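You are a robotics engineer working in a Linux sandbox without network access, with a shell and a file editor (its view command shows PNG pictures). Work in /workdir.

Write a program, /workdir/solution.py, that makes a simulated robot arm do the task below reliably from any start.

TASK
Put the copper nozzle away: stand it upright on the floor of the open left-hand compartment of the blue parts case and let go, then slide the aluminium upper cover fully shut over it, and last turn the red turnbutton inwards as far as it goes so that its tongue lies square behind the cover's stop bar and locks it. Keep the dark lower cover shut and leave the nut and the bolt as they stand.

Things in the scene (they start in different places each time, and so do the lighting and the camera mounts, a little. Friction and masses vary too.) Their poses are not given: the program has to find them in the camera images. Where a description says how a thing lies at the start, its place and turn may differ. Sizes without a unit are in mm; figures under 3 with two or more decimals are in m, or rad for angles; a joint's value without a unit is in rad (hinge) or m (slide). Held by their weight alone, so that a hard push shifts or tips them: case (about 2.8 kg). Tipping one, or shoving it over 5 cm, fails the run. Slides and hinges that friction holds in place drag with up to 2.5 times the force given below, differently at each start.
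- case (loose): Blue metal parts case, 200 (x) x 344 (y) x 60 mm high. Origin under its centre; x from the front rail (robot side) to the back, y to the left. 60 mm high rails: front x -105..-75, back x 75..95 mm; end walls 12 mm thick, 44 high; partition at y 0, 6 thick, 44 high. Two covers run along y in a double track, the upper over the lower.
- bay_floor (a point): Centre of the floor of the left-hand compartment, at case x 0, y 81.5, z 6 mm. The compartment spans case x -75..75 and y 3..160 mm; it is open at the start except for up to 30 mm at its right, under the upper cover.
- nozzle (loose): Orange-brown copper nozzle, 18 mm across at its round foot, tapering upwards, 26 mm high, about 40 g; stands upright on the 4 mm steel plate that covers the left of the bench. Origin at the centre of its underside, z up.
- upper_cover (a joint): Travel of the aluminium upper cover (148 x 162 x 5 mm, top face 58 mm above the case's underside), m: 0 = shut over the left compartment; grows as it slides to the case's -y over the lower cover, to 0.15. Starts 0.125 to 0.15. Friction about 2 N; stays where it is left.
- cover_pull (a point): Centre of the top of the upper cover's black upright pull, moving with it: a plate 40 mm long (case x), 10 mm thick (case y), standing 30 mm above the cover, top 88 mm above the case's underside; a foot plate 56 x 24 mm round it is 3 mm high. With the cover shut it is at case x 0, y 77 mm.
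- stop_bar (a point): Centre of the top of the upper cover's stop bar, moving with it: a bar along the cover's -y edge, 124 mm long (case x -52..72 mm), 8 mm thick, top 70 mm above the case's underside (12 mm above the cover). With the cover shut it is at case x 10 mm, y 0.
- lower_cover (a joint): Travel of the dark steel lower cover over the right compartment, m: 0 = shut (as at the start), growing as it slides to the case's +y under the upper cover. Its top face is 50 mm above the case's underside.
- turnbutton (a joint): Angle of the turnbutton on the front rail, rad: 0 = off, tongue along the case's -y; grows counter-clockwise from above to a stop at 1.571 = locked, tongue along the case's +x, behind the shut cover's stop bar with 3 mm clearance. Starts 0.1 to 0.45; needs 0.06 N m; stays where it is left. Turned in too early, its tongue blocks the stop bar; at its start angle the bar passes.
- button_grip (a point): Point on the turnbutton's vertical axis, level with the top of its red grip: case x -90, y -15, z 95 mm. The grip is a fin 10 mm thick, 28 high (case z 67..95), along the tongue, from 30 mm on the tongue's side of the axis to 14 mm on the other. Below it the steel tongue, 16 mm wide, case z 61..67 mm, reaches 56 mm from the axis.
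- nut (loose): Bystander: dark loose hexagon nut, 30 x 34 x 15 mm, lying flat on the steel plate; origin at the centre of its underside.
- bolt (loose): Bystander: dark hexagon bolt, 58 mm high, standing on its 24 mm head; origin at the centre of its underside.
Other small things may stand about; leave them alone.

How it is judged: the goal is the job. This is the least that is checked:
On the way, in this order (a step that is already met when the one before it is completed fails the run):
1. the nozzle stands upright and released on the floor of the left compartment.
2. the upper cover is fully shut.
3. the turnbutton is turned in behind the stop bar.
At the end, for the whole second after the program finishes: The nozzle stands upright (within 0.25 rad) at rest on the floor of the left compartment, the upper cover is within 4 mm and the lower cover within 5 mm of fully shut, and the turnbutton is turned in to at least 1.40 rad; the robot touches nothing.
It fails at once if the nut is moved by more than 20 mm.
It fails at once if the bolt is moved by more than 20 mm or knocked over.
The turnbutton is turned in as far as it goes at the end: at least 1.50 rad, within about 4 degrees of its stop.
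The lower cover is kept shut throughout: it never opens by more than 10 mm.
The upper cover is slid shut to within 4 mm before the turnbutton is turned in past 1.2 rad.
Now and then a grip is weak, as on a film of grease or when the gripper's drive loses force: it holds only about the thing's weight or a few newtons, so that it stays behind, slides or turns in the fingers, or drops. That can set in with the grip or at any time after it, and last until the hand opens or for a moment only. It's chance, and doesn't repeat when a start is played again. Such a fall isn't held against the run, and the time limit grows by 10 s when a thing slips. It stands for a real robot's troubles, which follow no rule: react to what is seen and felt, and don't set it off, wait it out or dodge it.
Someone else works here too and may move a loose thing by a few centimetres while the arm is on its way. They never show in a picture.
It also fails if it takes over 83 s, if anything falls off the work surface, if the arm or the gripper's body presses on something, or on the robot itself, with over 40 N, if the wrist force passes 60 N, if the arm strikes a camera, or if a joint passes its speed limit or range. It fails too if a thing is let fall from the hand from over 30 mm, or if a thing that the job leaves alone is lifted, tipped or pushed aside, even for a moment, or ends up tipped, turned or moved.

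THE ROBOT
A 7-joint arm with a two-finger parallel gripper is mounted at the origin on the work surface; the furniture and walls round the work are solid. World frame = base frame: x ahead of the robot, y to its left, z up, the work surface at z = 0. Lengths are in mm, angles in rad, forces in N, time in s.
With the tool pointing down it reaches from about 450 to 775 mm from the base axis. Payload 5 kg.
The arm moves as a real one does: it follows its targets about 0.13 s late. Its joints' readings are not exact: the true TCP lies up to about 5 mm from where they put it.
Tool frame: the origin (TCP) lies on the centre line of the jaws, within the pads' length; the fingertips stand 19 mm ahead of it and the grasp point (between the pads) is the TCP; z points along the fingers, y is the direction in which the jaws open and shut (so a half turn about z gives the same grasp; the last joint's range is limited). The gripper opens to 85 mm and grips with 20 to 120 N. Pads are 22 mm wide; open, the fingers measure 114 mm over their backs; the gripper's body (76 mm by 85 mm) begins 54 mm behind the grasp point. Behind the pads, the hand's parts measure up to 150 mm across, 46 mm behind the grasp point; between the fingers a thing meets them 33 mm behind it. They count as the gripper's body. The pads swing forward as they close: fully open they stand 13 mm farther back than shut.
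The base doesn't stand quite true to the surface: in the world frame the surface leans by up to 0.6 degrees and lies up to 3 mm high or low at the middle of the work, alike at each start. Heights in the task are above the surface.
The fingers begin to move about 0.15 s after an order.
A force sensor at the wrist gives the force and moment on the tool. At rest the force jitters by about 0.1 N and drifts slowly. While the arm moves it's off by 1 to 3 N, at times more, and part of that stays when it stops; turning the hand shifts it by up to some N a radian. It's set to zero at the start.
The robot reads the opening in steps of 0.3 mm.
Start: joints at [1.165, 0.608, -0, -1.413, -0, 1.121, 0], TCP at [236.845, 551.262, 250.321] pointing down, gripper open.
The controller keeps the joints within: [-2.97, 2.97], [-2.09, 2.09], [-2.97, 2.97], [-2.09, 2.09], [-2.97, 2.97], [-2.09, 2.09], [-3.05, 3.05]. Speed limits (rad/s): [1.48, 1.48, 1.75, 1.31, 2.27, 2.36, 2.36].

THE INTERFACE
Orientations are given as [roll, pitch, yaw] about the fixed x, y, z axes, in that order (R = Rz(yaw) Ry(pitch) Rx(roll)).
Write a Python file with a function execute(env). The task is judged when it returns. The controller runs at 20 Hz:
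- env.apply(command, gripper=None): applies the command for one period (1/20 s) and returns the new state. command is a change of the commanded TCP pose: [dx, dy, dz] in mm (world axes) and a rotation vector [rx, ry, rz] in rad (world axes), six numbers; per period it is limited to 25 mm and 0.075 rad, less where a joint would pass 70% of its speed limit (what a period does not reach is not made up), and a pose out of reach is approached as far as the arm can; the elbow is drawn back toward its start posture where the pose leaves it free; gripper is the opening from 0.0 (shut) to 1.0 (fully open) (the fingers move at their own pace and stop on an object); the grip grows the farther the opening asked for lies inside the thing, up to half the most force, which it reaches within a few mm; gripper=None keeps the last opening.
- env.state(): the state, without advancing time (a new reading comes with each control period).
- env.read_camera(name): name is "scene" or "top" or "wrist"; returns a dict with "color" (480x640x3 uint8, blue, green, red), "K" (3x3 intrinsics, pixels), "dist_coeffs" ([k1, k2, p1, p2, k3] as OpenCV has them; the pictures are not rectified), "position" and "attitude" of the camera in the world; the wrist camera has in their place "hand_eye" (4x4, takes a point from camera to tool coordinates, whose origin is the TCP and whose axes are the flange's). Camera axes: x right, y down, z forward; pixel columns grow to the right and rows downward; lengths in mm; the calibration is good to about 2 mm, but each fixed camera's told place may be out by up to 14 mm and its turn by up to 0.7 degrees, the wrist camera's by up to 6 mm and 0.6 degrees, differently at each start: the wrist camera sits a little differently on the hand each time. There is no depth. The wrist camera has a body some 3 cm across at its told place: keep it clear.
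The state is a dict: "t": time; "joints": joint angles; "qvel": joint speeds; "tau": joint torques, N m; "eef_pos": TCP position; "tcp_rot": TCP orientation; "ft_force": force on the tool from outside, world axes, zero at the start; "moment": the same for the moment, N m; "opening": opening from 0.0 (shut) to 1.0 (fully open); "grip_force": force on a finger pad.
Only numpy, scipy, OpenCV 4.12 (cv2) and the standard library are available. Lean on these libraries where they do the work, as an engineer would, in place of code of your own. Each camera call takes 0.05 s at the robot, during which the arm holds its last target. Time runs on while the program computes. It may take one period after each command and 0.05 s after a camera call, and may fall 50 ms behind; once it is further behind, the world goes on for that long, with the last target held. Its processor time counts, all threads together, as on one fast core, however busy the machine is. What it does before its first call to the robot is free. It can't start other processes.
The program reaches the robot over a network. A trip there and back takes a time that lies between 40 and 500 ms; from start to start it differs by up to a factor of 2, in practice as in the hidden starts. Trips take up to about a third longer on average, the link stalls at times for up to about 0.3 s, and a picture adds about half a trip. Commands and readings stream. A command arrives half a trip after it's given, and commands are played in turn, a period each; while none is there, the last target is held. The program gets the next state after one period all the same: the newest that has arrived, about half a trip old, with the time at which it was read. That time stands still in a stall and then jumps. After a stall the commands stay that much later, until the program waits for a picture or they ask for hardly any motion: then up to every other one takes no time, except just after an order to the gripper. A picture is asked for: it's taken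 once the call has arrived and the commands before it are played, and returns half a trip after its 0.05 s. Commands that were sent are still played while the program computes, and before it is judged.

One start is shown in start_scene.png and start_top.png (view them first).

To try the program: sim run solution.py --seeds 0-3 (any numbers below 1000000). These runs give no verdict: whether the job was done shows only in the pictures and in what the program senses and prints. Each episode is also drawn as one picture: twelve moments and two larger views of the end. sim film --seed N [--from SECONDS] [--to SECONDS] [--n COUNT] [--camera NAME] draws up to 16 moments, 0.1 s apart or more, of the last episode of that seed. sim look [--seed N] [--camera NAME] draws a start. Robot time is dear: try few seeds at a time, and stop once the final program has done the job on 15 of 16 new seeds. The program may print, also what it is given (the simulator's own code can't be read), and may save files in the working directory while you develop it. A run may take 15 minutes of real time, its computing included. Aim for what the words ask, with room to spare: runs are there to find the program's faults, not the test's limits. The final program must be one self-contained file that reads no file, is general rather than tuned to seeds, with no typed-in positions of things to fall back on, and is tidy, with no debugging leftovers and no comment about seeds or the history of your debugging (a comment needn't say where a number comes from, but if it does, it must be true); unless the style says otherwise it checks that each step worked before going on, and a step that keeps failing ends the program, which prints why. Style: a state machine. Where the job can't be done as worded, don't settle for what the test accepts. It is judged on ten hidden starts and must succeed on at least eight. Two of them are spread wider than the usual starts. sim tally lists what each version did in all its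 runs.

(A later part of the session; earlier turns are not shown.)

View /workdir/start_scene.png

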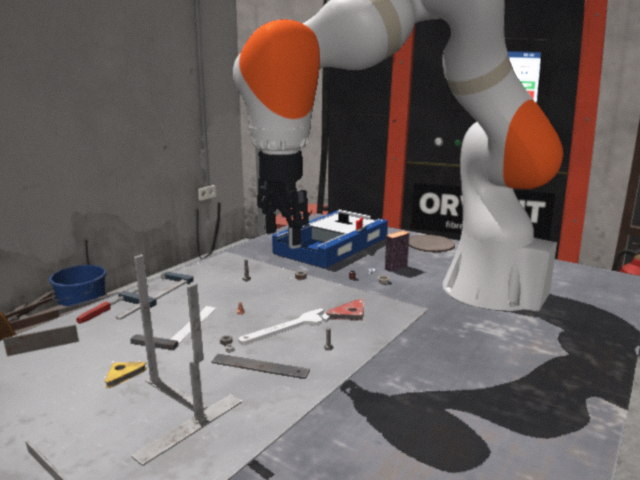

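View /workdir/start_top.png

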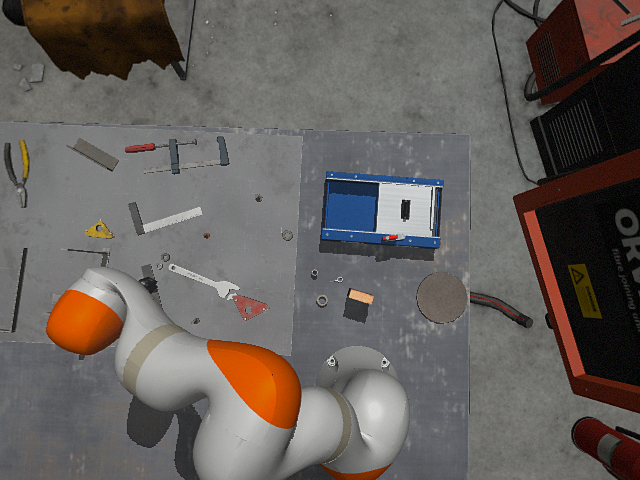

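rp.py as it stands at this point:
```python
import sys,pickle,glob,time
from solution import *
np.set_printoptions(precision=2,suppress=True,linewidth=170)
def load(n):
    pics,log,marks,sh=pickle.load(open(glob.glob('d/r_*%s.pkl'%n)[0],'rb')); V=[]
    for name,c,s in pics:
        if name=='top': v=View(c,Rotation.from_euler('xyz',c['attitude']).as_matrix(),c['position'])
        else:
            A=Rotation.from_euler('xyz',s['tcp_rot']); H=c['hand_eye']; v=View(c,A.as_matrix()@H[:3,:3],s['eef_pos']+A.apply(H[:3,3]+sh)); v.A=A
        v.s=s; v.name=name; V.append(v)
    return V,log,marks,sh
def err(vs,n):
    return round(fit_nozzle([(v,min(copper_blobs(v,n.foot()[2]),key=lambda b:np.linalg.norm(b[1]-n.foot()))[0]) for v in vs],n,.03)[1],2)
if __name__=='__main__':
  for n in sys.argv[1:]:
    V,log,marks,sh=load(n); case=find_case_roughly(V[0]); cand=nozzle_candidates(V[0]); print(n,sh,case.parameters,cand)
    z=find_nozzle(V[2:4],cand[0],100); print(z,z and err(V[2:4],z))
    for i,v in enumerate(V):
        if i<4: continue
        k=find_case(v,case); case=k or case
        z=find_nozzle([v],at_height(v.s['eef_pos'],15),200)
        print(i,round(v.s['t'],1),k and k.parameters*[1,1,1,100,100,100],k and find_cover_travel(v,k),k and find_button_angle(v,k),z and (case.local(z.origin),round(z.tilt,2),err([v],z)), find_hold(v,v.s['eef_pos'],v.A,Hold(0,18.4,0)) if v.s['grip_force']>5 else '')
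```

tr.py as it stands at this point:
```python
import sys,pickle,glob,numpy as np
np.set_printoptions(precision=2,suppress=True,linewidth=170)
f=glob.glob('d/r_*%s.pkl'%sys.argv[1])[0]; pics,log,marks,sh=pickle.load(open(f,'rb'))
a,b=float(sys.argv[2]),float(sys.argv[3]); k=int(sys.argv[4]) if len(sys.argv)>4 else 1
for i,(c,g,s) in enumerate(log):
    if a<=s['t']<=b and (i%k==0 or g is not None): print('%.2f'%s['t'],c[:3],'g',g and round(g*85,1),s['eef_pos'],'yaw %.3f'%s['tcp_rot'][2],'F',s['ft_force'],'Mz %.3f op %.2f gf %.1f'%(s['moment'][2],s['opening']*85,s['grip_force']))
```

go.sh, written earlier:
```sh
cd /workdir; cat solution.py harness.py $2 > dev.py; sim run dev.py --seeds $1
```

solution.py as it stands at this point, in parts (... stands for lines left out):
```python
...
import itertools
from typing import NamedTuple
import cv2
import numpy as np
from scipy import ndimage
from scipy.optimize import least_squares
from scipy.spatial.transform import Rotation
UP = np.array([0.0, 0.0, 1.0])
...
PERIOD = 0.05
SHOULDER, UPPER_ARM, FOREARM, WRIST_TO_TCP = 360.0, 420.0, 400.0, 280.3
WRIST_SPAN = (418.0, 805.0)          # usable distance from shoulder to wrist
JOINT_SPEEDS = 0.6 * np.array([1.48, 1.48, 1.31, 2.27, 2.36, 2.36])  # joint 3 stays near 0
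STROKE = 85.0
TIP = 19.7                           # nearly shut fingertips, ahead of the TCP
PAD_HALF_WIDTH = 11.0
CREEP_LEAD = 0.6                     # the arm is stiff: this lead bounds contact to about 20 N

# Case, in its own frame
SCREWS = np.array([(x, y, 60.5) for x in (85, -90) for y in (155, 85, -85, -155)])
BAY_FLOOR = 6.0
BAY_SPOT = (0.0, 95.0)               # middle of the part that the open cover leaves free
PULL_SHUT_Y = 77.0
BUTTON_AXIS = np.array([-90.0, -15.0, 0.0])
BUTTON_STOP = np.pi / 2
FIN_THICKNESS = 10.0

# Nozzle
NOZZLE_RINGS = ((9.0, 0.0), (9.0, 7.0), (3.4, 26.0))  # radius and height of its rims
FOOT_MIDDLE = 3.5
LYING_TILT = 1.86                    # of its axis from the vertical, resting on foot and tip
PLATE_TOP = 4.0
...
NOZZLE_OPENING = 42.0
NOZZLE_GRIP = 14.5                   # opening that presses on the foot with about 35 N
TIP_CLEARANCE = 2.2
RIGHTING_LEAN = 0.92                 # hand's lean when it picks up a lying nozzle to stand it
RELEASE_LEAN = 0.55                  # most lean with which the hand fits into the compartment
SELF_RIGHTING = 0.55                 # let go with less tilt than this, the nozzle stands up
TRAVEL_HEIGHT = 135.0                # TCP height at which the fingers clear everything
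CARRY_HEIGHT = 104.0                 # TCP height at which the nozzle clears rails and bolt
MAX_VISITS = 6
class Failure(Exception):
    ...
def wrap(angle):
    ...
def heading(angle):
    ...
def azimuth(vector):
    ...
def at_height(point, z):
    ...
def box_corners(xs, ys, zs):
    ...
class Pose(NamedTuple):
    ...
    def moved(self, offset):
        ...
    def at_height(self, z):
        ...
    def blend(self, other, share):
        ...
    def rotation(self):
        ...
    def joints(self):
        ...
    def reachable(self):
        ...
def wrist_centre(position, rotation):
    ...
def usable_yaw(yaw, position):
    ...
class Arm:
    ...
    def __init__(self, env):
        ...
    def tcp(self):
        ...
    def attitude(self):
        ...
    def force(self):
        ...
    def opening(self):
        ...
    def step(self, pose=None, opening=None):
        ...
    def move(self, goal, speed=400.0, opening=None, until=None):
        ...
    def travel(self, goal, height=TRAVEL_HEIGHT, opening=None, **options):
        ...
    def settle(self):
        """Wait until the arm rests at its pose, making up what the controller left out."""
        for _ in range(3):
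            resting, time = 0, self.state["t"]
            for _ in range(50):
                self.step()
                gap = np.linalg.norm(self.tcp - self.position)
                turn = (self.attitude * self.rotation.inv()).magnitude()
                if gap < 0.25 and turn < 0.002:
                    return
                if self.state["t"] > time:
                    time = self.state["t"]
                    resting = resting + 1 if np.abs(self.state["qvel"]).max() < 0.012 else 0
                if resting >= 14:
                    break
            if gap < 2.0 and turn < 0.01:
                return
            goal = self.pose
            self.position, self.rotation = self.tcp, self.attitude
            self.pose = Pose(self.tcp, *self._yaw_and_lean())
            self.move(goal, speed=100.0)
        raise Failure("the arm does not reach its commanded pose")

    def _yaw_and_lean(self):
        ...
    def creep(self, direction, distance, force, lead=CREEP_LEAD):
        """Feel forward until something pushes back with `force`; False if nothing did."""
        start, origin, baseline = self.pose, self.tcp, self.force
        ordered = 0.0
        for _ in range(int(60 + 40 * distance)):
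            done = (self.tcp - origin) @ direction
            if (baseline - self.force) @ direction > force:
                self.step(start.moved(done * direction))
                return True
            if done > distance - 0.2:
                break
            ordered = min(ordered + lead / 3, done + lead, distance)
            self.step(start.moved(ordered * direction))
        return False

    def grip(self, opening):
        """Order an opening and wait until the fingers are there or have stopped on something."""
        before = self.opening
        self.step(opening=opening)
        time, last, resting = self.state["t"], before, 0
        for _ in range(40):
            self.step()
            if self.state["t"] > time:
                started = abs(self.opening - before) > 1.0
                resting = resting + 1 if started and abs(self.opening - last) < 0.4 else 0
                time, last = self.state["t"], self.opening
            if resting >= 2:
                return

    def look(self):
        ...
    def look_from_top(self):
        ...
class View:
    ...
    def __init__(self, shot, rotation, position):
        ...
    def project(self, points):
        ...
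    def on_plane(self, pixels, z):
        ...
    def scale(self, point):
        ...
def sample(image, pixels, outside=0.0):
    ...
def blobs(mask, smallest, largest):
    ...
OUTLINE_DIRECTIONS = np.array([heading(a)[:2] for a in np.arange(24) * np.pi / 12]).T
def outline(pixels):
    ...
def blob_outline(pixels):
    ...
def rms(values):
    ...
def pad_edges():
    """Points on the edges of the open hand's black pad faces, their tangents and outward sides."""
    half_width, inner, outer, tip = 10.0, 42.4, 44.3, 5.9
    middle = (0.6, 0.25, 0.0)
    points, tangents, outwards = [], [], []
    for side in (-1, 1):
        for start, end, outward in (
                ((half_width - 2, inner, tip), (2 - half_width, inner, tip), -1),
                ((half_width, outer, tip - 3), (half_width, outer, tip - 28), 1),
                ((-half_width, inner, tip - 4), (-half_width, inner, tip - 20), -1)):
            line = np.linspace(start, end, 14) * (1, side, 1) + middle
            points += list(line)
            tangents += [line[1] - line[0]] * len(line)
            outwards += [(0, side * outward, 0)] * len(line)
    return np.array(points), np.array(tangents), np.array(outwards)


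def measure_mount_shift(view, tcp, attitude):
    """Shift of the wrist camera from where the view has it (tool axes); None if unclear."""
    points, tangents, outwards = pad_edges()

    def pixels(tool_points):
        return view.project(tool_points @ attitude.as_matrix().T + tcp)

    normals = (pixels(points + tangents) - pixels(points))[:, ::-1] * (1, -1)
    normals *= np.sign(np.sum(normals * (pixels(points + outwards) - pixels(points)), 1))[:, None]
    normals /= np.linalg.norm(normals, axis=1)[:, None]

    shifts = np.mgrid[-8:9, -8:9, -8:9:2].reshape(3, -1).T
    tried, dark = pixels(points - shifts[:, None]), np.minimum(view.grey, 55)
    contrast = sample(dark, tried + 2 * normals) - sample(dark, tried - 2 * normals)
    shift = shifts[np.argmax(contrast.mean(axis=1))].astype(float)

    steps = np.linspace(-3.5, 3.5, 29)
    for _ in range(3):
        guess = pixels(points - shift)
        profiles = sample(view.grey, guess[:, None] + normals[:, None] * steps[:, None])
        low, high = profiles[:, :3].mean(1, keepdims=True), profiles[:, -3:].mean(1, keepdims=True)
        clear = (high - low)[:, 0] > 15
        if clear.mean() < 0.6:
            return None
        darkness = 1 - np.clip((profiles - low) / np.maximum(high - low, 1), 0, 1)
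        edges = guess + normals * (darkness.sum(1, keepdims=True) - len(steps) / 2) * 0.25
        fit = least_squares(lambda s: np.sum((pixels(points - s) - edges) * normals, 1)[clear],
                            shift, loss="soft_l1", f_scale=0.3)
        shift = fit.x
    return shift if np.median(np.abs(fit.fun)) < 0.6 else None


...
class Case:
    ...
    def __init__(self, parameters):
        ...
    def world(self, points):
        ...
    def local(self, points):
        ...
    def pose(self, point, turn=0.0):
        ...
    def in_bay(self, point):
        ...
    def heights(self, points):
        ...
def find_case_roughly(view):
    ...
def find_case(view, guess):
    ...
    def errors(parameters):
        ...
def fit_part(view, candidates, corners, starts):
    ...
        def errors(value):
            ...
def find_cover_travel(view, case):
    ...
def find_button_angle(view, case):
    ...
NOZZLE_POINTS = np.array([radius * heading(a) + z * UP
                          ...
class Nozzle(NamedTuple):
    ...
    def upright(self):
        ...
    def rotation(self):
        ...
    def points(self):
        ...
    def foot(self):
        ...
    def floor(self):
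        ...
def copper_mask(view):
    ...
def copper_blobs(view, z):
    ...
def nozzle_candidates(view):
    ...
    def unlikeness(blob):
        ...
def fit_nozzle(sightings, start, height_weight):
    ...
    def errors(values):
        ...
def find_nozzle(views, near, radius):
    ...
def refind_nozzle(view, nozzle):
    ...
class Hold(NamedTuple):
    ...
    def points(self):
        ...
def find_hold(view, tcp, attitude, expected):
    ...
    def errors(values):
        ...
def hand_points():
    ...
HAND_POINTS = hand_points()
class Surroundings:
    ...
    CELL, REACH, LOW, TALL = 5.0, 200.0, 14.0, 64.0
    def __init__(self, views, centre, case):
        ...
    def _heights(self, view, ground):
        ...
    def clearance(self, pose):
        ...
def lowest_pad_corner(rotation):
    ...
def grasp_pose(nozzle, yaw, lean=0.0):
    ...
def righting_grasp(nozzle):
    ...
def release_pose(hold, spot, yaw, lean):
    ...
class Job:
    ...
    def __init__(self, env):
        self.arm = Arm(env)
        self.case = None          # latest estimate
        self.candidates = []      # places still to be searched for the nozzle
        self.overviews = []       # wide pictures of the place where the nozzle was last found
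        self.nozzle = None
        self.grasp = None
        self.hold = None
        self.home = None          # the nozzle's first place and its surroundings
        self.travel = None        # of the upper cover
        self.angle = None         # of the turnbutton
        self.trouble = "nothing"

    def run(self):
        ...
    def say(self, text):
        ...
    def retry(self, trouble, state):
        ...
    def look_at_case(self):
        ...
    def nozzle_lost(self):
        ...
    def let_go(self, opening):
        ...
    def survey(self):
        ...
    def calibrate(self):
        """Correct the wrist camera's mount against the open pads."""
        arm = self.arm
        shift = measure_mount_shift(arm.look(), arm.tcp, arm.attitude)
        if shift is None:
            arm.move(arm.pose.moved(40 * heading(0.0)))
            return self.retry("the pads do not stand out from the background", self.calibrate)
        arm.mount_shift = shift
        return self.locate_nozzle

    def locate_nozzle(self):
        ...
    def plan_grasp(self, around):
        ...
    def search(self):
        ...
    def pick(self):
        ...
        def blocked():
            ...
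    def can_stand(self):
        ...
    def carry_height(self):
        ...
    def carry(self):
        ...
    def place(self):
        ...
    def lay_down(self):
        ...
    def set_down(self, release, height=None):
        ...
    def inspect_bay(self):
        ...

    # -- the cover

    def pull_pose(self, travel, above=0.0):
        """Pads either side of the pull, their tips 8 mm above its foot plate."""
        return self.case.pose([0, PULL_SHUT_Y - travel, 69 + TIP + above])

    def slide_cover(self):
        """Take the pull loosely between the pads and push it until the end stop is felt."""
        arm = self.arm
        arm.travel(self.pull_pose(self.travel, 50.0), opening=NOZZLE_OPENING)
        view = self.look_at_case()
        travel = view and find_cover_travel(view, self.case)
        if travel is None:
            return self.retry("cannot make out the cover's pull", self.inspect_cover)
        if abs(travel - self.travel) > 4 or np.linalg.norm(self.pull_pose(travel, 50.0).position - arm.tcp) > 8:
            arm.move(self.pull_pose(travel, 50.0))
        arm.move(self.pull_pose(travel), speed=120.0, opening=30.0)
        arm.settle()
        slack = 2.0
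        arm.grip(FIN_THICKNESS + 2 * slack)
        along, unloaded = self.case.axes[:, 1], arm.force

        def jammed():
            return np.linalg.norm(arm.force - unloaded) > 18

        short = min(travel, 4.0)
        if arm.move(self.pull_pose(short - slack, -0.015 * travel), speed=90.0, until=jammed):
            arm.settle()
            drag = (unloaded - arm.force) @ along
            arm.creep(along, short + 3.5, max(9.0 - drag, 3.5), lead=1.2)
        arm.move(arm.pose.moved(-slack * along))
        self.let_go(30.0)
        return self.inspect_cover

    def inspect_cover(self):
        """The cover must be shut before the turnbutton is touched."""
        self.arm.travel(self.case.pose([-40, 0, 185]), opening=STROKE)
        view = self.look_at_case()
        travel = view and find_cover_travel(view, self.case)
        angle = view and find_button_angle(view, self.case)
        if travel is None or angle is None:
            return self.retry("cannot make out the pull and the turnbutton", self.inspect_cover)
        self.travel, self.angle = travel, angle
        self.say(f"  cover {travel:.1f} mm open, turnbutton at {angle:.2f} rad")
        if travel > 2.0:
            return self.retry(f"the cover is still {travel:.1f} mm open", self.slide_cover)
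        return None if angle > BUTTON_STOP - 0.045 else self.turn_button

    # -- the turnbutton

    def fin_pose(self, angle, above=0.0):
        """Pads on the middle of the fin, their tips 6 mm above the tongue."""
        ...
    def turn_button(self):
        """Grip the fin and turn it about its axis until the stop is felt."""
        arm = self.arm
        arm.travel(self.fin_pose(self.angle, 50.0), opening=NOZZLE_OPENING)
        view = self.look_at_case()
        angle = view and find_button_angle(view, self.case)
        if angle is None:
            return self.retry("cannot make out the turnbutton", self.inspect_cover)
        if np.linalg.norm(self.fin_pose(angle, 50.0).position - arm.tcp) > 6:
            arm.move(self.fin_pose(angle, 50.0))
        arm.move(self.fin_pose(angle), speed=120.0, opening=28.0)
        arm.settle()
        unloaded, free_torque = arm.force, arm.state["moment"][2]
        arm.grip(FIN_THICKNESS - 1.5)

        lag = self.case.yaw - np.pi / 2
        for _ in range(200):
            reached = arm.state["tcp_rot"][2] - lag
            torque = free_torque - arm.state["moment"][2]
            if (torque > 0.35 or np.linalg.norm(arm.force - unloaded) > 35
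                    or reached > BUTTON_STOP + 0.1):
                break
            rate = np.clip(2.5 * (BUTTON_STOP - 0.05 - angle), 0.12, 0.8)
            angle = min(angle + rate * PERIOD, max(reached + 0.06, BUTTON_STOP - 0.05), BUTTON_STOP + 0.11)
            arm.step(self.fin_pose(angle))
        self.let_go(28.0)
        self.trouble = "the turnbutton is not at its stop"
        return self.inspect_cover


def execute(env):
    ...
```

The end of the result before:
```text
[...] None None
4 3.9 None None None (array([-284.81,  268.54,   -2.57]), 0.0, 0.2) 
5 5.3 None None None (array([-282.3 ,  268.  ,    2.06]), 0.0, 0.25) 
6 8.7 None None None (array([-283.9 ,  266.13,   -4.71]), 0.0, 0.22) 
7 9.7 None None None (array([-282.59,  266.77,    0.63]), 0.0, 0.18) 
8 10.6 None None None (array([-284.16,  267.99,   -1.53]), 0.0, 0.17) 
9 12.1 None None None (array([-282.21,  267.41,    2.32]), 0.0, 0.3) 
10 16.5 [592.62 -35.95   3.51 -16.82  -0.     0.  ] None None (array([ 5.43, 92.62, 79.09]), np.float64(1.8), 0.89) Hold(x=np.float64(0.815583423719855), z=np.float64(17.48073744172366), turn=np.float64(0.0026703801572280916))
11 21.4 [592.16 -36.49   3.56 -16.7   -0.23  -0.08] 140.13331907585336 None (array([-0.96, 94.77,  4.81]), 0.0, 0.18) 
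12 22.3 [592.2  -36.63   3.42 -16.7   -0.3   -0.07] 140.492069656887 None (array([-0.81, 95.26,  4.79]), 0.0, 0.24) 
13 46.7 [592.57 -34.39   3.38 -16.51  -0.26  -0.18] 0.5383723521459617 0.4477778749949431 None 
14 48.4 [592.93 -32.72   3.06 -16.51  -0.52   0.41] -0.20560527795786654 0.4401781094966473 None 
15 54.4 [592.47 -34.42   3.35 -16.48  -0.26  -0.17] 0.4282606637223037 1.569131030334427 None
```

```bash
cd /workdir; python3 - <<'E'
s=open('solution.py').read()
a=s.index("        ordered = 0.0\n"); b=s.index("    def grip(self")
s=s[:a]+'''        ordered, waited = 0.0, 0
        while waited < 20:
            done = (self.tcp - origin) @ direction
            if (baseline - self.force) @ direction > force:
                self.step(start.moved(done * direction))
                return True
            advance = min(ordered + lead / 3, done + lead, distance) - ordered
            waited = waited + 1 if advance < 0.01 else 0
            ordered += advance
            self.step(start.moved(ordered * direction))
        return False

'''+s[b:]
s=s.replace("""                if gap < 0.25 and turn < 0.002:
                    return
""","""                if (gap < 0.25 and turn < 0.002) or (gap < 0.8 and turn < 0.005 and resting >= 2):
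                    return
""")
a=s.index("    def slide_cover(self"); b=s.index("    def inspect_cover(self")
s=s[:a]+'''    def slide_cover(self):
        """Take the pull and push it until the end stop is felt.

        The case slides on the bench almost as easily as the cover does in its track. So the
        pads pinch the pull lightly and rub down it all the way, which presses the case down.
        """
        arm = self.arm
        arm.travel(self.pull_pose(self.travel, 50.0), opening=NOZZLE_OPENING)
        view = self.look_at_case()
        travel = view and find_cover_travel(view, self.case)
        if travel is None:
            return self.retry("cannot make out the cover's pull", self.inspect_cover)
        if np.linalg.norm(self.pull_pose(travel, 50.0).position - arm.tcp) > 4:
            arm.move(self.pull_pose(travel, 50.0))
        arm.move(self.pull_pose(travel), speed=120.0, opening=30.0)
        arm.settle()
        unloaded, before = arm.force, self.case.origin
        arm.grip(self.pull_pinch)
        arm.move(self.pull_pose(travel, -1.0))

        def push_to(rest):
            pushed = arm.move(self.pull_pose(rest, -1.0 - 0.02 * (travel - rest)), speed=90.0,
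                              until=lambda: np.linalg.norm(arm.force - unloaded) > 35)
            arm.settle()
            return pushed

        free = True
        if travel > 30:
            free = push_to(travel - 18)
            seen = find_case(arm.look(), self.case)
            if seen is not None and np.linalg.norm(seen.origin - before) > 6:
                self.pull_pinch -= 0.2
                self.let_go(30.0)
                return self.retry("the case slides along with the cover", self.inspect_cover)
        rest = min(travel, 3.0)
        if free and push_to(rest):
            arm.creep(self.case.axes[:, 1], rest + 2.0, 2.0, lead=0.8)
        self.let_go(30.0)
        return self.inspect_cover

'''+s[b:]
s=s.replace("        self.angle = None         # of the turnbutton\n","        self.angle = None         # of the turnbutton\n        self.pull_pinch = PULL_THICKNESS - 0.3\n")
s=s.replace("PULL_SHUT_Y = 77.0\n","PULL_SHUT_Y, PULL_THICKNESS = 77.0, 10.0\n")
s=s.replace("""their tips 8 mm above its foot plate.\"\"\"
        return self.case.pose([0, PULL_SHUT_Y - travel, 69 + TIP + above])""","""their tips 10 mm above its foot plate.\"\"\"
        return self.case.pose([0, PULL_SHUT_Y - travel, 71 + TIP + above])""")
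s=s.replace("torque > 0.35","torque > 0.28").replace("reached + 0.06,","reached + 0.03,")
open('solution.py','w').write(s)
E
python3 - <<'E'
import sys; sys.path.insert(0,'/workdir'); import os; os.chdir('/workdir')
from rp import *
import solution as S
V,log,marks,sh=load('6186')
src=open('solution.py').read().replace("    return shift if np.median","    print(shift,np.median(np.abs(fit.fun)),clear.mean(),fit.fun)\n    return shift if np.median"); g={}; exec(src,g)
for v in V[1:3]: print(g['measure_mount_shift'](v,v.s['eef_pos'],v.A))
cv2.imwrite('m.png',np.hstack([v.colour[250:,150:560] for v in V[1:3]]).astype(np.uint8))
E
time ./go.sh 8-11
```

```text
[-0.07 -0.05 -0.1 ] 0.6525150978955707 1.0 [ 0.81  0.83  0.27  0.15  0.32  0.47  0.63  0.51  0.07  0.22  0.47 -0.19 -0.58 -0.46  0.08 -0.19  0.03 -0.28  0.15  0.17 -0.07 -0.14 -0.43 -0.2  -0.23  0.01 -0.41 -0.18
 -0.43 -0.74 -0.72 -0.72 -0.81 -0.76 -0.73 -0.71 -0.82 -0.77 -0.75 -0.7  -0.89 -0.78  0.16 -0.31 -0.18 -0.07 -0.41 -0.14 -0.24 -0.31 -0.05 -0.02 -0.22  0.06  0.38  0.77
 -1.11 -0.9  -0.52 -0.72 -0.83 -0.64 -0.77 -0.75 -0.67 -0.86 -0.94 -0.99 -1.01 -0.88 -0.82 -1.08 -1.31 -1.17 -1.13 -1.12 -0.97 -1.13 -1.23 -1.21 -1.01 -1.01 -1.25 -1.17]
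None
[0.02 0.   0.01] 0.5404567338899309 1.0 [ 0.53  0.66  0.1   0.08  0.11  0.33  0.52  0.12 -0.14 -0.05  0.09  0.19  0.4   0.52 -0.33  0.02  0.16 -0.11 -0.1   0.16 -0.1  -0.14  0.03 -0.21 -0.08 -0.02 -0.23 -0.18
 -0.67 -0.44 -0.72 -0.47 -0.76 -0.62 -0.84 -0.76 -0.72 -0.55 -0.74 -0.59 -0.79 -0.68  0.17 -0.36 -0.15 -0.22 -0.43 -0.09 -0.37 -0.31  0.01 -0.14 -0.19  0.1   0.39  0.78
 -1.38 -1.1  -0.65 -0.73 -1.05 -0.94 -0.9  -0.94 -1.12 -1.08 -1.09 -1.   -1.24 -0.98 -0.69 -0.86 -1.1  -0.93 -0.9  -0.92 -0.76 -0.95 -1.01 -0.95 -0.93 -0.92 -2.08 -2.07]
[0.02 0.   0.01]
seed 8: ran (36.03 s, 0.06 s of it while the program computed)
  peaks (forces smoothed over 0.04 s; joint_speed as a share of its limit): {'wrist_N': 20.74, 'joint_speed': 0.46}; upsets: ['nozzle was moved 16 mm at 1.5 s']
  printed:
    d/r_9216691808.pkl
    [  0.0 s] survey
    [  0.0 s] calibrate
    [  0.4 s] locate_nozzle
    [  3.5 s] pick
    [  7.3 s] carry
    [  9.6 s] place
    [ 14.9 s] inspect_bay
    [ 16.3 s] slide_cover
    [ 25.3 s] inspect_cover
    [ 26.5 s]   cover 0.2 mm open, turnbutton at 0.31 rad
    [ 26.5 s] turn_button
    [ 33.8 s] inspect_cover
    [ 34.7 s]   cover 0.5 mm open, turnbutton at 1.57 rad
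    [ 34.7 s] done: the nozzle is put away, the cover shut and the turnbutton locked
seed 9: ran (33.96 s, 0.12 s of it while the program computed)
  peaks (forces smoothed over 0.04 s; joint_speed as a share of its limit): {'wrist_N': 17.82, 'joint_speed': 0.42}; upsets: ['nozzle was moved 22 mm at 1.4 s']
  printed:
    d/r_9216691717.pkl
    [  0.0 s] survey
    [  0.0 s] calibrate
    [  0.3 s] locate_nozzle
    [  3.0 s] pick
    [  6.8 s] carry
    [  9.4 s] place
    [ 13.2 s] inspect_bay
    [ 14.4 s]   the nozzle is not in the compartment
    [ 14.4 s] search
    [ 16.0 s] locate_nozzle
    [ 18.0 s] inspect_bay
    [ 19.1 s]   the nozzle is not in the compartment
    [ 19.1 s] search
    [ 19.9 s] locate_nozzle
    [ 21.9 s] inspect_bay
    [ 23.0 s]   the nozzle is not in the compartment
    [ 23.0 s] search
    [ 24.6 s] locate_nozzle
    [ 26.5 s] inspect_bay
    [ 27.7 s]   the nozzle is not in the compartment
    [ 27.7 s] search
    [ 29.2 s] locate_nozzle
    [ 31.1 s]   the nozzle has moved
    [ 31.1 s] locate_nozzle
    [ 32.6 s]   the nozzle has moved
    [ 32.6 s] giving up: 'locate_nozzle' keeps failing; last trouble: the nozzle has moved
seed 10: ran (33.97 s, 0.2 s of it while the program computed)
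  peaks (forces smoothed over 0.04 s; joint_speed as a share of its limit): {'wrist_N': 19.77, 'joint_speed': 0.46}
  printed:
    d/r_9216691518.pkl
    [  0.0 s] survey
    [  0.0 s] calibrate
    [  0.3 s] locate_nozzle
    [  3.2 s] pick
    [  7.4 s] carry
    [ 10.1 s] place
    [ 13.7 s] inspect_bay
    [ 14.9 s] slide_cover
    [ 22.8 s] inspect_cover
    [ 23.8 s]   cover 0.2 mm open, turnbutton at 0.41 rad
    [ 23.8 s] turn_button
    [ 31.4 s] inspect_cover
    [ 32.6 s]   cover 0.2 mm open, turnbutton at 1.58 rad
    [ 32.6 s] done: the nozzle is put away, the cover shut and the turnbutton locked
seed 11: ran (34.39 s, 0.2 s of it while the program computed)
  peaks (forces smoothed over 0.04 s; joint_speed as a share of its limit): {'wrist_N': 20.6, 'joint_speed': 0.46}
  printed:
    d/r_9216691678.pkl
    [  0.0 s] survey
    [  0.0 s] calibrate
    [  0.3 s] locate_nozzle
    [  3.1 s] pick
    [  6.7 s] carry
    [  9.4 s] place
    [ 13.1 s] inspect_bay
    [ 14.3 s] slide_cover
    [ 23.5 s] inspect_cover
    [ 24.6 s]   cover 0.5 mm open, turnbutton at 0.29 rad
    [ 24.6 s] turn_button
    [ 32.0 s] inspect_cover
    [ 33.0 s]   cover 0.3 mm open, turnbutton at 1.56 rad
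    [ 33.0 s] done: the nozzle is put away, the cover shut and the turnbutton locked
seed 8 drawn, picture: /workdir/pics/film_19_8.png
seed 9 drawn, picture: /workdir/pics/film_19_9.png
seed 10 drawn, picture: /workdir/pics/film_19_10.png
seed 11 drawn, picture: /workdir/pics/film_19_11.png
4 run

real	2m26.046s
user	0m0.081s
sys	0m0.024s
```

```bash
cd /workdir; python3 tr.py 1678 16 23 4; python3 rp.py 1717 1678 1808| cut -c1-200; python3 - <<'E'
from rp import *
V,log,marks,sh=load('1717'); ims=[]
case=find_case_roughly(V[0])
for v in V[6:10]+V[-2:]:
    case=find_case(v,case) or case
    u,w=v.project(case.world([0,95,12])).astype(int); im=v.colour.astype(np.uint8); m=copper_mask(v)>0
    ims.append(cv2.resize(np.vstack([im[w-25:w+25,u-25:u+25],(im*m[...,None])[w-25:w+25,u-25:u+25]]),None,fx=6,fy=6,interpolation=0))
    print(np.percentile(v.warmth[w-5:w+5,u-5:u+5],[5,50,95]),im[w,u],[(len(p),q) for p,q in copper_blobs(v,15)])
cv2.imwrite('m.png',np.hstack(ims))
E
```

View /workdir/m.png

```text
16.02 [ 0.06 -0.03 -5.94] g None [ 501.98 -149.54  137.15] yaw -0.281 F [0.14 0.12 1.35] Mz 0.016 op 29.86 gf 0.0
16.22 [ 0.04 -0.02 -3.57] g None [ 502.17 -149.63  118.75] yaw -0.281 F [-0.27  0.39 -0.05] Mz 0.006 op 29.86 gf 0.0
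16.41 [ 0.  -0.  -0.4] g None [ 502.22 -149.68  101.22] yaw -0.281 F [-0.38  0.92 -0.55] Mz 0.004 op 29.86 gf 0.0
16.62 [0. 0. 0.] g None [ 502.27 -149.7    93.96] yaw -0.281 F [-0.48  0.44 -0.24] Mz 0.001 op 29.86 gf 0.0
16.76 [0. 0. 0.] g 9.7 [ 502.31 -149.72   93.45] yaw -0.281 F [-0.71  0.2   0.22] Mz 0.004 op 29.86 gf 0.0
16.81 [0. 0. 0.] g None [ 502.33 -149.72   93.42] yaw -0.281 F [-0.55  0.29  0.33] Mz 0.005 op 29.86 gf 0.0
17.02 [0. 0. 0.] g None [ 502.33 -149.73   93.39] yaw -0.281 F [-0.35  0.08  0.17] Mz 0.009 op 22.76 gf 0.0
17.22 [0. 0. 0.] g None [ 502.36 -149.64   93.41] yaw -0.281 F [-0.29  1.02  1.23] Mz -0.000 op 9.76 gf 5.6
17.42 [ 0.   -0.   -0.28] g None [ 502.36 -149.65   93.39] yaw -0.281 F [-0.54  1.04  2.78] Mz 0.001 op 9.76 gf 5.8
17.62 [ 0.47  1.62 -0.05] g None [ 502.47 -149.68   92.98] yaw -0.281 F [-1.7   2.13 13.39] Mz 0.001 op 9.76 gf 7.4
17.82 [ 0.78  2.7  -0.08] g None [ 503.24 -147.34   92.66] yaw -0.282 F [-2.65 -2.66 14.58] Mz 0.021 op 9.76 gf 7.5
18.02 [0. 0. 0.] g None [ 506.54 -136.04   92.34] yaw -0.281 F [-2.26 -1.24 13.7 ] Mz 0.008 op 9.76 gf 7.6
18.21 [0. 0. 0.] g None [ 507.47 -132.83   92.27] yaw -0.281 F [-2.85 -1.59 14.96] Mz 0.007 op 9.76 gf 7.8
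18.41 [0. 0. 0.] g None [ 507.51 -132.69   92.26] yaw -0.281 F [-2.61 -1.59 15.14] Mz 0.002 op 9.76 gf 7.8
18.88 [ 0.39  1.34 -0.04] g None [ 507.54 -132.62   92.27] yaw -0.281 F [-2.7  -1.58 15.38] Mz -0.001 op 9.76 gf 7.8
19.08 [ 1.    3.47 -0.1 ] g None [ 508.34 -129.92   92.18] yaw -0.281 F [-2.51 -2.   14.06] Mz 0.012 op 9.76 gf 7.6
19.27 [ 1.23  4.27 -0.12] g None [ 511.06 -120.46   91.9 ] yaw -0.282 F [-2.96 -2.13 14.42] Mz 0.014 op 9.76 gf 7.7
19.48 [ 1.23  4.27 -0.12] g None [ 515.96 -103.64   91.43] yaw -0.281 F [-2.91 -2.22 14.84] Mz 0.010 op 9.76 gf 7.9
19.69 [ 1.23  4.27 -0.12] g None [521.14 -85.87  90.94] yaw -0.281 F [-1.99 -2.27 15.03] Mz 0.005 op 9.76 gf 8.0
19.89 [ 1.23  4.27 -0.12] g None [526.1  -68.77  90.47] yaw -0.281 F [-2.05 -2.93 15.14] Mz 0.004 op 9.76 gf 8.2
20.07 [ 1.23  4.27 -0.12] g None [530.65 -53.09  90.04] yaw -0.281 F [-2.82 -2.29 15.2 ] Mz 0.012 op 9.76 gf 8.3
20.28 [ 0.85  2.94 -0.08] g None [535.64 -35.83  89.55] yaw -0.281 F [-2.67 -1.71 16.72] Mz 0.008 op 9.76 gf 8.5
20.49 [ 0.23  0.8  -0.02] g None [540.01 -20.73  89.15] yaw -0.281 F [-1.92 -1.05 16.36] Mz -0.006 op 9.76 gf 8.6
20.68 [0. 0. 0.] g None [541.93 -14.07  88.97] yaw -0.281 F [-2.05 -1.15 16.25] Mz 0.016 op 9.76 gf 8.7
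20.89 [0. 0. 0.] g None [542.24 -12.94  88.96] yaw -0.281 F [-2.52 -1.62 17.31] Mz 0.013 op 9.76 gf 8.8
21.09 [ 0.07  0.26 -0.  ] g None [542.26 -12.93  88.95] yaw -0.281 F [-2.43 -1.57 17.35] Mz -0.004 op 9.76 gf 8.8
21.28 [ 0.05  0.17 -0.  ] g None [542.41 -12.32  88.95] yaw -0.281 F [-2.39 -1.46 17.76] Mz 0.009 op 9.76 gf 8.8
21.48 [ 0.03  0.1  -0.  ] g None [542.57 -11.78  88.95] yaw -0.281 F [-2.42 -1.77 17.85] Mz 0.016 op 9.76 gf 8.8
21.69 [ 0.03  0.12 -0.  ] g None [542.74 -11.19  88.95] yaw -0.281 F [-2.85 -1.53 17.9 ] Mz 0.015 op 9.76 gf 8.9
21.88 [ 0.05  0.17 -0.  ] g None [542.9  -10.62  88.95] yaw -0.281 F [-2.76 -1.21 18.08] Mz 0.010 op 9.76 gf 8.9
22.07 [ 0.04  0.15 -0.  ] g None [543.07 -10.07  88.95] yaw -0.281 F [-2.72 -1.49 18.23] Mz 0.004 op 9.76 gf 8.9
22.28 [ 0.04  0.15 -0.  ] g None [543.25  -9.45  88.95] yaw -0.281 F [-2.57 -1.53 17.97] Mz 0.011 op 9.76 gf 8.9
22.49 [ 0.05  0.19 -0.  ] g None [543.41  -8.88  88.95] yaw -0.281 F [-2.18 -1.45 18.35] Mz 0.017 op 9.76 gf 9.0
22.69 [0. 0. 0.] g 30.0 [543.49  -8.63  88.93] yaw -0.282 F [-3.91 -7.55 19.2 ] Mz 0.017 op 9.76 gf 9.2
22.89 [0. 0. 0.] g None [543.49  -8.75  88.89] yaw -0.281 F [ 0.14 -0.14 -0.43] Mz 0.010 op 11.23 gf 0.0
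1717 [ 0.09 -2.21  2.02] [641.38 -60.39   0.     0.12   0.     0.  ] [array([560.35, 373.88,  14.  ])]
Nozzle(origin=array([526.23, 361.74,   5.31]), tilt=0.0, bearing=0.0) 0.58
4 5.0 None None None (array([-62.29, 432.46,   4.76]), 0.0, 0.35) 
5 9.4 [632.26 -61.84   4.7   12.97   0.     0.  ] None None None Hold(x=np.float64(1.0648046409451815), z=np.float64(15.376536162761214), turn=np.float64(-0.017974642213811176))
6 14.4 [634.13 -62.41   4.11  13.05  -1.45  -0.05] 142.5839754109956 None None 
7 15.2 [634.26 -62.7    4.08  13.04  -1.48  -0.21] 142.45822928255157 None None 
8 16.0 [634.31 -62.44   4.05  13.09  -1.49  -0.25] 142.73926490402405 None (array([-2.26, 95.22,  1.92]), 0.0, 0.21) 
9 17.0 [633.69 -62.24   4.07  13.08  -1.48  -0.17] 142.872328796866 None (array([-2.89, 95.52,  1.81]), 0.0, 0.23) 
10 18.0 [633.44 -61.96   4.08  13.1   -1.48  -0.17] None None (array([-4.35, 92.61, -1.52]), 0.0, 0.34) 
11 19.1 [634.15 -62.59   4.19  13.08  -1.48  -0.12] 142.4932485606669 None None 
12 19.9 [634.33 -62.7    4.07  13.04  -1.62  -0.19] 142.52807238837744 None (array([-1.97, 95.58,  3.36]), 0.0, 0.24) 
13 20.9 [633.76 -62.2    3.96  13.07  -1.61  -0.15] 142.90497958789672 None (array([-2.24, 95.3 ,  3.72]), 0.0, 0.22) 
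14 21.9 [633.58 -62.01   4.    13.11  -1.61  -0.15] None None (array([-4.06, 93.07, -0.12]), 0.0, 0.28) 
15 23.0 [634.15 -62.5    4.13  13.06  -1.44  -0.18] 142.6966701441426 None None 
16 23.8 [634.3  -62.79   4.06  13.01  -1.56  -0.23] 142.4072227138754 None None 
17 24.6 [634.25 -62.45   3.99  13.1   -1.5   -0.3 ] 142.8040468261409 None (array([-2.26, 95.33,  2.44]), 0.0, 0.25) 
18 25.6 [633.66 -62.35   4.09  13.05  -1.46  -0.03] 142.95548607410512 None (array([-2.21, 95.24,  3.81]), 0.0, 0.22) 
19 26.5 [633.57 -61.99   3.95  13.16  -1.46  -0.03] None None (array([-4.37, 92.69, -1.44]), 0.0, 0.36) 
20 27.7 [634.14 -62.51   4.1   13.08  -1.52  -0.15] 142.69199875566403 None None 
21 28.4 [634.32 -62.76   4.14  13.04  -1.52  -0.21] 142.49972968973046 None None 
22 29.2 [634.25 -62.46   4.    13.1   -1.49  -0.31] 142.86173063148266 None (array([-2.27, 95.33,  2.44]), 0.0, 0.25) 
23 30.2 [633.65 -62.36   4.1   13.06  -1.45  -0.01] 142.94386078388683 None None 
24 31.1 [633.62 -62.01   3.93  13.21  -1.45  -0.01] None None (array([-3.81, 93.1 , -0.1 ]), 0.0, 0.29) 
25 31.7 [633.52 -62.09   4.01  13.11  -1.45  -0.01] None None None 
26 32.6 [633.66 -62.44   4.06  13.09  -1.47  -0.15] 142.85129540576162 None (array([-2.26, 95.41,  3.49]), 0.0, 0.26) 
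1678 [ 4.94 -1.45 -0.89] [500.45 -85.54   0.    -0.28   0.     0.  ] [array([470.55, 341.34,  14.  ])]
Nozzle(origin=array([489.22, 345.65,   6.36]), tilt=0.0, bearing=0.0) 0.41
4 4.8 None None None (array([-130.26,  411.38,    4.94]), 0.0, 0.24) 
5 9.4 [521.3  -82.94   2.74 -28.41  -0.38  -0.34] None None (array([-21.36,  84.37,  68.5 ]), np.float64(1.56), 0.89) Hold(x=np.float64(1.02832296277736), z=np.float64(17.153983916692134), turn=np.flo
6 14.3 [521.48 -84.75   2.94 -28.11  -0.45  -0.86] 145.63030615698688 None (array([-1.3 , 94.97,  4.87]), 0.0, 0.21) 
7 15.6 [521.78 -84.67   2.19 -28.11  -0.47  -0.9 ] 145.57690355239248 None (array([-0.13, 93.69,  7.65]), 0.0, 0.22) 
8 18.7 [521.9  -84.17   2.32 -28.08  -0.49  -0.98] None None (array([-0.46, 94.31,  6.85]), 0.0, 0.23) None
9 24.6 [521.5  -84.89   2.76 -28.05  -0.42  -0.97] 0.5152107146693824 0.28941862263737345 None 
10 26.6 [520.59 -82.73   1.86 -28.06  -0.01  -0.05] None 0.29308452364325116 None 
11 33.0 [521.06 -84.92   2.84 -28.07  -0.5   -0.98] 0.3491208088310228 1.5642173599293958 None 
1808 [1.56 2.28 2.06] [536.4  -48.52   0.     0.13   0.     0.  ] [array([529.1 , 246.46,  14.  ])]
Nozzle(origin=array([538.14, 269.55,   6.52]), tilt=0.0, bearing=0.0) 0.43
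4 5.5 None None None (array([ 42.88, 314.29,   4.02]), 0.0, 0.26) 
5 9.6 [538.72 -38.04   2.97  13.22   0.01  -0.05] None None None Hold(x=np.float64(0.6116489516316518), z=np.float64(17.770784449882225), turn=np.float64(0.007867134019854838))
6 16.3 [539.75 -39.28   3.2   13.23  -0.76  -0.59] 139.71074220913465 None (array([ 0.55, 93.55, 11.07]), 0.0, 0.27) 
7 17.3 [540.29 -39.15   2.74  13.17  -0.81  -0.54] 139.82771887350378 None (array([ 0.86, 91.94, 10.49]), 0.0, 0.24) 
8 20.8 [540.15 -38.75   2.66  13.27  -0.92  -0.56] None None (array([ 0.49, 93.07,  8.43]), 0.0, 0.24) None
9 26.5 [539.87 -39.53   3.01  13.25  -0.77  -0.7 ] 0.17675104936935251 0.307877139829736 None 
10 28.3 [539.04 -38.58   2.32  13.25  -0.43  -0.2 ] None 0.3083727841983436 None 
11 34.7 [539.65 -39.73   3.13  13.26  -0.76  -0.71] 0.48065009700020433 1.5727380164056246 None 
[0.13 0.19 0.28] [ 78  80 120] [(388, array([ 427.09, -336.77,   15.  ])), (107, array([262.75, 292.39,  15.  ]))]
[0.12 0.2  0.29] [ 75  77 119] [(710, array([ 682.46, -326.46,   15.  ])), (61, array([273.51, 334.34,  15.  ]))]
[0.13 0.2  0.29] [ 74  76 117] [(225, array([621.38,  31.29,  15.  ])), (53, array([258.61, 360.57,  15.  ]))]
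[0.14 0.2  0.22] [ 74  76 118] [(426, array([620.33,  31.66,  15.  ]))]
[0.09 0.17 0.27] [ 73  72 110] []
[0.13 0.2  0.26] [ 74  78 117] [(430, array([620.34,  31.54,  15.  ]))]
```

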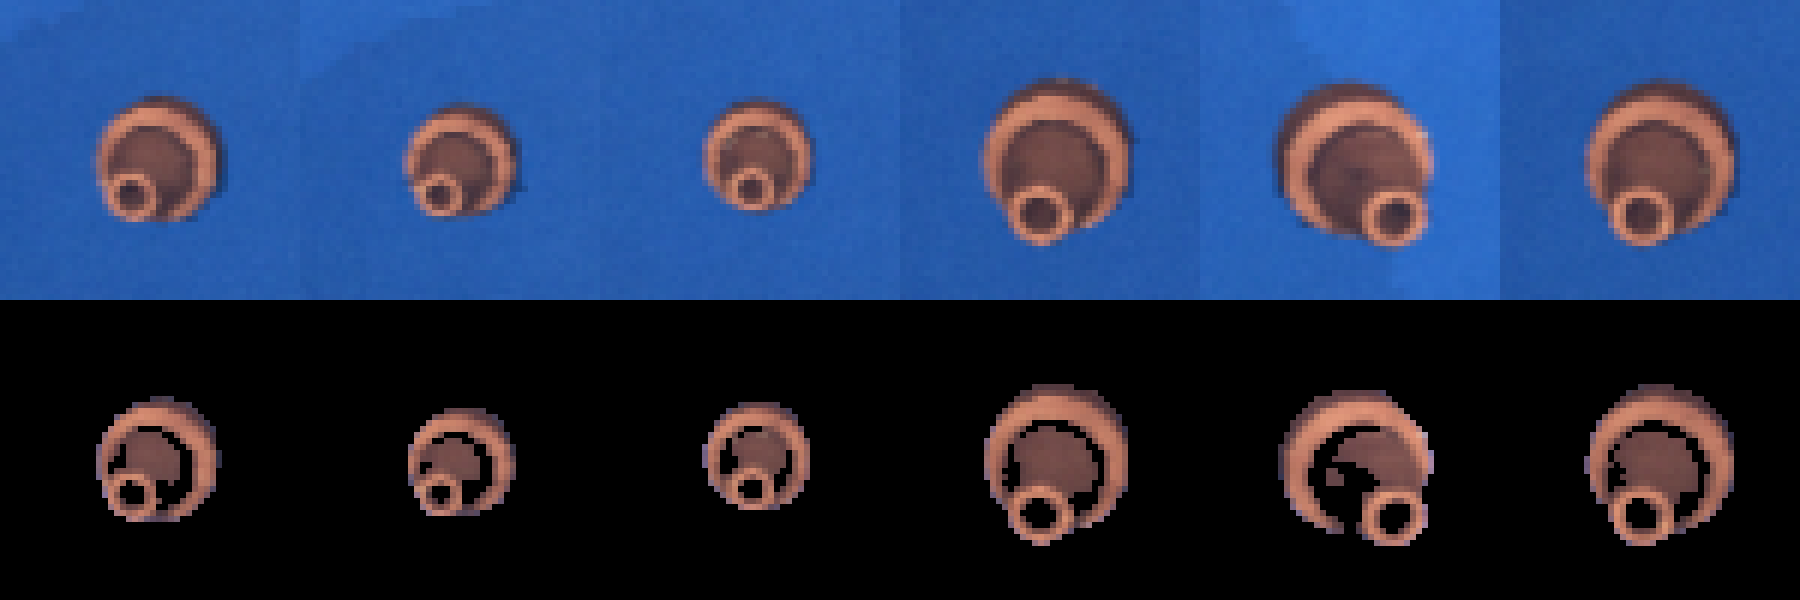

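```bash
cd /workdir; cat > t10.py <<'E'
from rp import *
for f in sorted(glob.glob('d/r_*'))[2:]:
    V,log,marks,sh=load(f[-8:-4]); out=[]
    for v in V[:7]:
        c=v.colour[::4,::4].reshape(-1,3); c=c[(c.min(1)>50)&(c.max(1)<235)&(np.abs(v.warmth[::4,::4].ravel())<.2)]
        g=np.median(c/c[:,1:2],0); out.append(g[[0,2]])
    v=V[3]; g=out[3]; p=min(copper_blobs(v,15),key=lambda b:np.linalg.norm(b[1][:2]-v.s['eef_pos'][:2]))[0]; b,gr,r=np.median(v.colour[p[:,1],p[:,0]],0)
    print(f[-8:-4],*out,'|',b.round(),gr.round(),r.round(),np.array([(r-b)/(r+b+15),(gr-b)/(r-b),(r/g[1]-b/g[0])/(r/g[1]+b/g[0]+15),(gr-b/g[0])/(r/g[1]-b/g[0])]))
E
python3 t10.py
cat > t11.py <<'E'
exec(open('t8.py').read().split('for f in')[0])
src=open('solution.py').read().replace("    return shift if np.median(np.abs(fit.fun)) < 0.6 else None","    return shift,fit.fun")
data=[]
for k,f in enumerate(sorted(glob.glob('d/p2*'))):
    P=pickle.load(open(f,'rb'))[0]; data+=[view(P[i]) for i in (1,2,7)]
for hw,inner,outer,tip,mid in [(10,42.4,44.3,5.9,'0.6, 0.25'),(9.4,42.4,44.3,5.9,'0.6, 0.25'),(9,42.4,44.3,5.9,'0.6, 0.25'),(9,42.4,44.4,5.9,'0.6, 0.25')]:
    g={}; exec(src.replace("10.0, 42.4, 44.3, 5.9",f"{hw},{inner},{outer},{tip}").replace('0.6, 0.25',mid),g)
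    R=[g['measure_mount_shift'](*d) for d in data]
    print(hw,np.mean([r[0] for r in R[:3]],0)-[-3.75,-1.24,-2.41],np.mean([r[0] for r in R[3:]],0)-[.29,-1.65,4.74],[round(np.median(abs(r[1])),2).item() for r in R],R[0][1].reshape(6,-1).mean(1))
E
python3 t11.py
```

```text
4073 [0.99 1.01] [0.97 0.98] [0.97 0.99] [0.97 0.99] [0.97 0.99] [0.98 0.98] [0.98 0.98] | 52.0 72.0 114.0 [0.34 0.33 0.34 0.3 ]
4094 [1.   0.98] [1.03 0.97] [1.03 0.97] [1.03 0.97] [1.03 0.97] [1.03 0.97] [1.03 0.98] | 66.0 82.0 122.0 [0.27 0.28 0.3  0.28]
4789 [1.   0.98] [1.03 0.97] [1.03 0.97] [1.03 0.97] [1.03 0.97] [1.03 0.97] [1.03 0.97] | 66.0 82.0 119.0 [0.26 0.3  0.29 0.3 ]
4971 [1.01 1.  ] [1.   0.97] [1.   0.97] [1.   0.97] [1.   0.97] [1.03 0.96] [1.02 0.96] | 57.0 79.0 125.0 [0.35 0.32 0.36 0.31]
5359 [1.01 0.98] [1.03 0.96] [1.03 0.95] [1.03 0.95] [1.03 0.95] [1.03 0.95] [1.03 0.95] | 47.0 67.0 110.0 [0.36 0.32 0.39 0.31]
6186 [0.99 1.  ] [1.01 0.98] [1.01 0.98] [1.01 0.98] [1.01 0.98] [1.01 0.98] [1.01 0.98] | 28.0 39.0 63.0 [0.33 0.31 0.34 0.3 ]
1518 [0.97 1.02] [0.94 1.01] [0.94 1.01] [0.94 1.01] [0.94 1.01] [0.97 1.  ] [0.97 1.  ] | 44.0 63.0 104.0 [0.37 0.32 0.34 0.29]
1678 [0.98 1.01] [0.99 1.01] [0.99 1.01] [0.99 1.01] [0.99 1.01] [1.02 0.99] [1.02 1.  ] | 78.0 106.0 171.0 [0.35 0.3  0.35 0.3 ]
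1717 [0.99 1.  ] [1.01 0.98] [1.01 0.97] [1.01 0.97] [1.01 0.97] [1.02 0.97] [1.01 0.97] | 56.0 66.0 91.0 [0.22 0.29 0.23 0.28]
1808 [1.03 0.96] [1.06 0.96] [1.06 0.96] [1.05 0.96] [1.06 0.96] [0.98 0.99] [0.98 1.02] | 69.0 98.0 163.0 [0.38 0.31 0.42 0.31]
10 [-0.11 -0.02  0.39] [ 0.04  0.01 -0.24] [0.28, 0.24, 0.25, 0.55, 0.48, 0.49] [ 0.07  0.05 -0.07  0.01 -0.63 -1.57]
9.4 [-0.64 -0.06  0.31] [-0.33  0.06 -0.2 ] [0.51, 0.43, 0.35, 0.7, 0.7, 0.76] [ 0.16 -0.15 -0.75 -0.03 -0.76 -2.61]
Traceback (most recent call last):
  File "/workdir/t11.py", line 9, in <module>
    print(hw,np.mean([r[0] for r in R[:3]],0)-[-3.75,-1.24,-2.41],np.mean([r[0] for r in R[3:]],0)-[.29,-1.65,4.74],[round(np.median(abs(r[1])),2).item() for r in R],R[0][1].reshape(6,-1).mean(1))
                                                                                                                                                                      ~~~~~~~~~~~~~~~^^^^^^
ValueError: cannot reshape array of size 70 into shape (6,newaxis)
```

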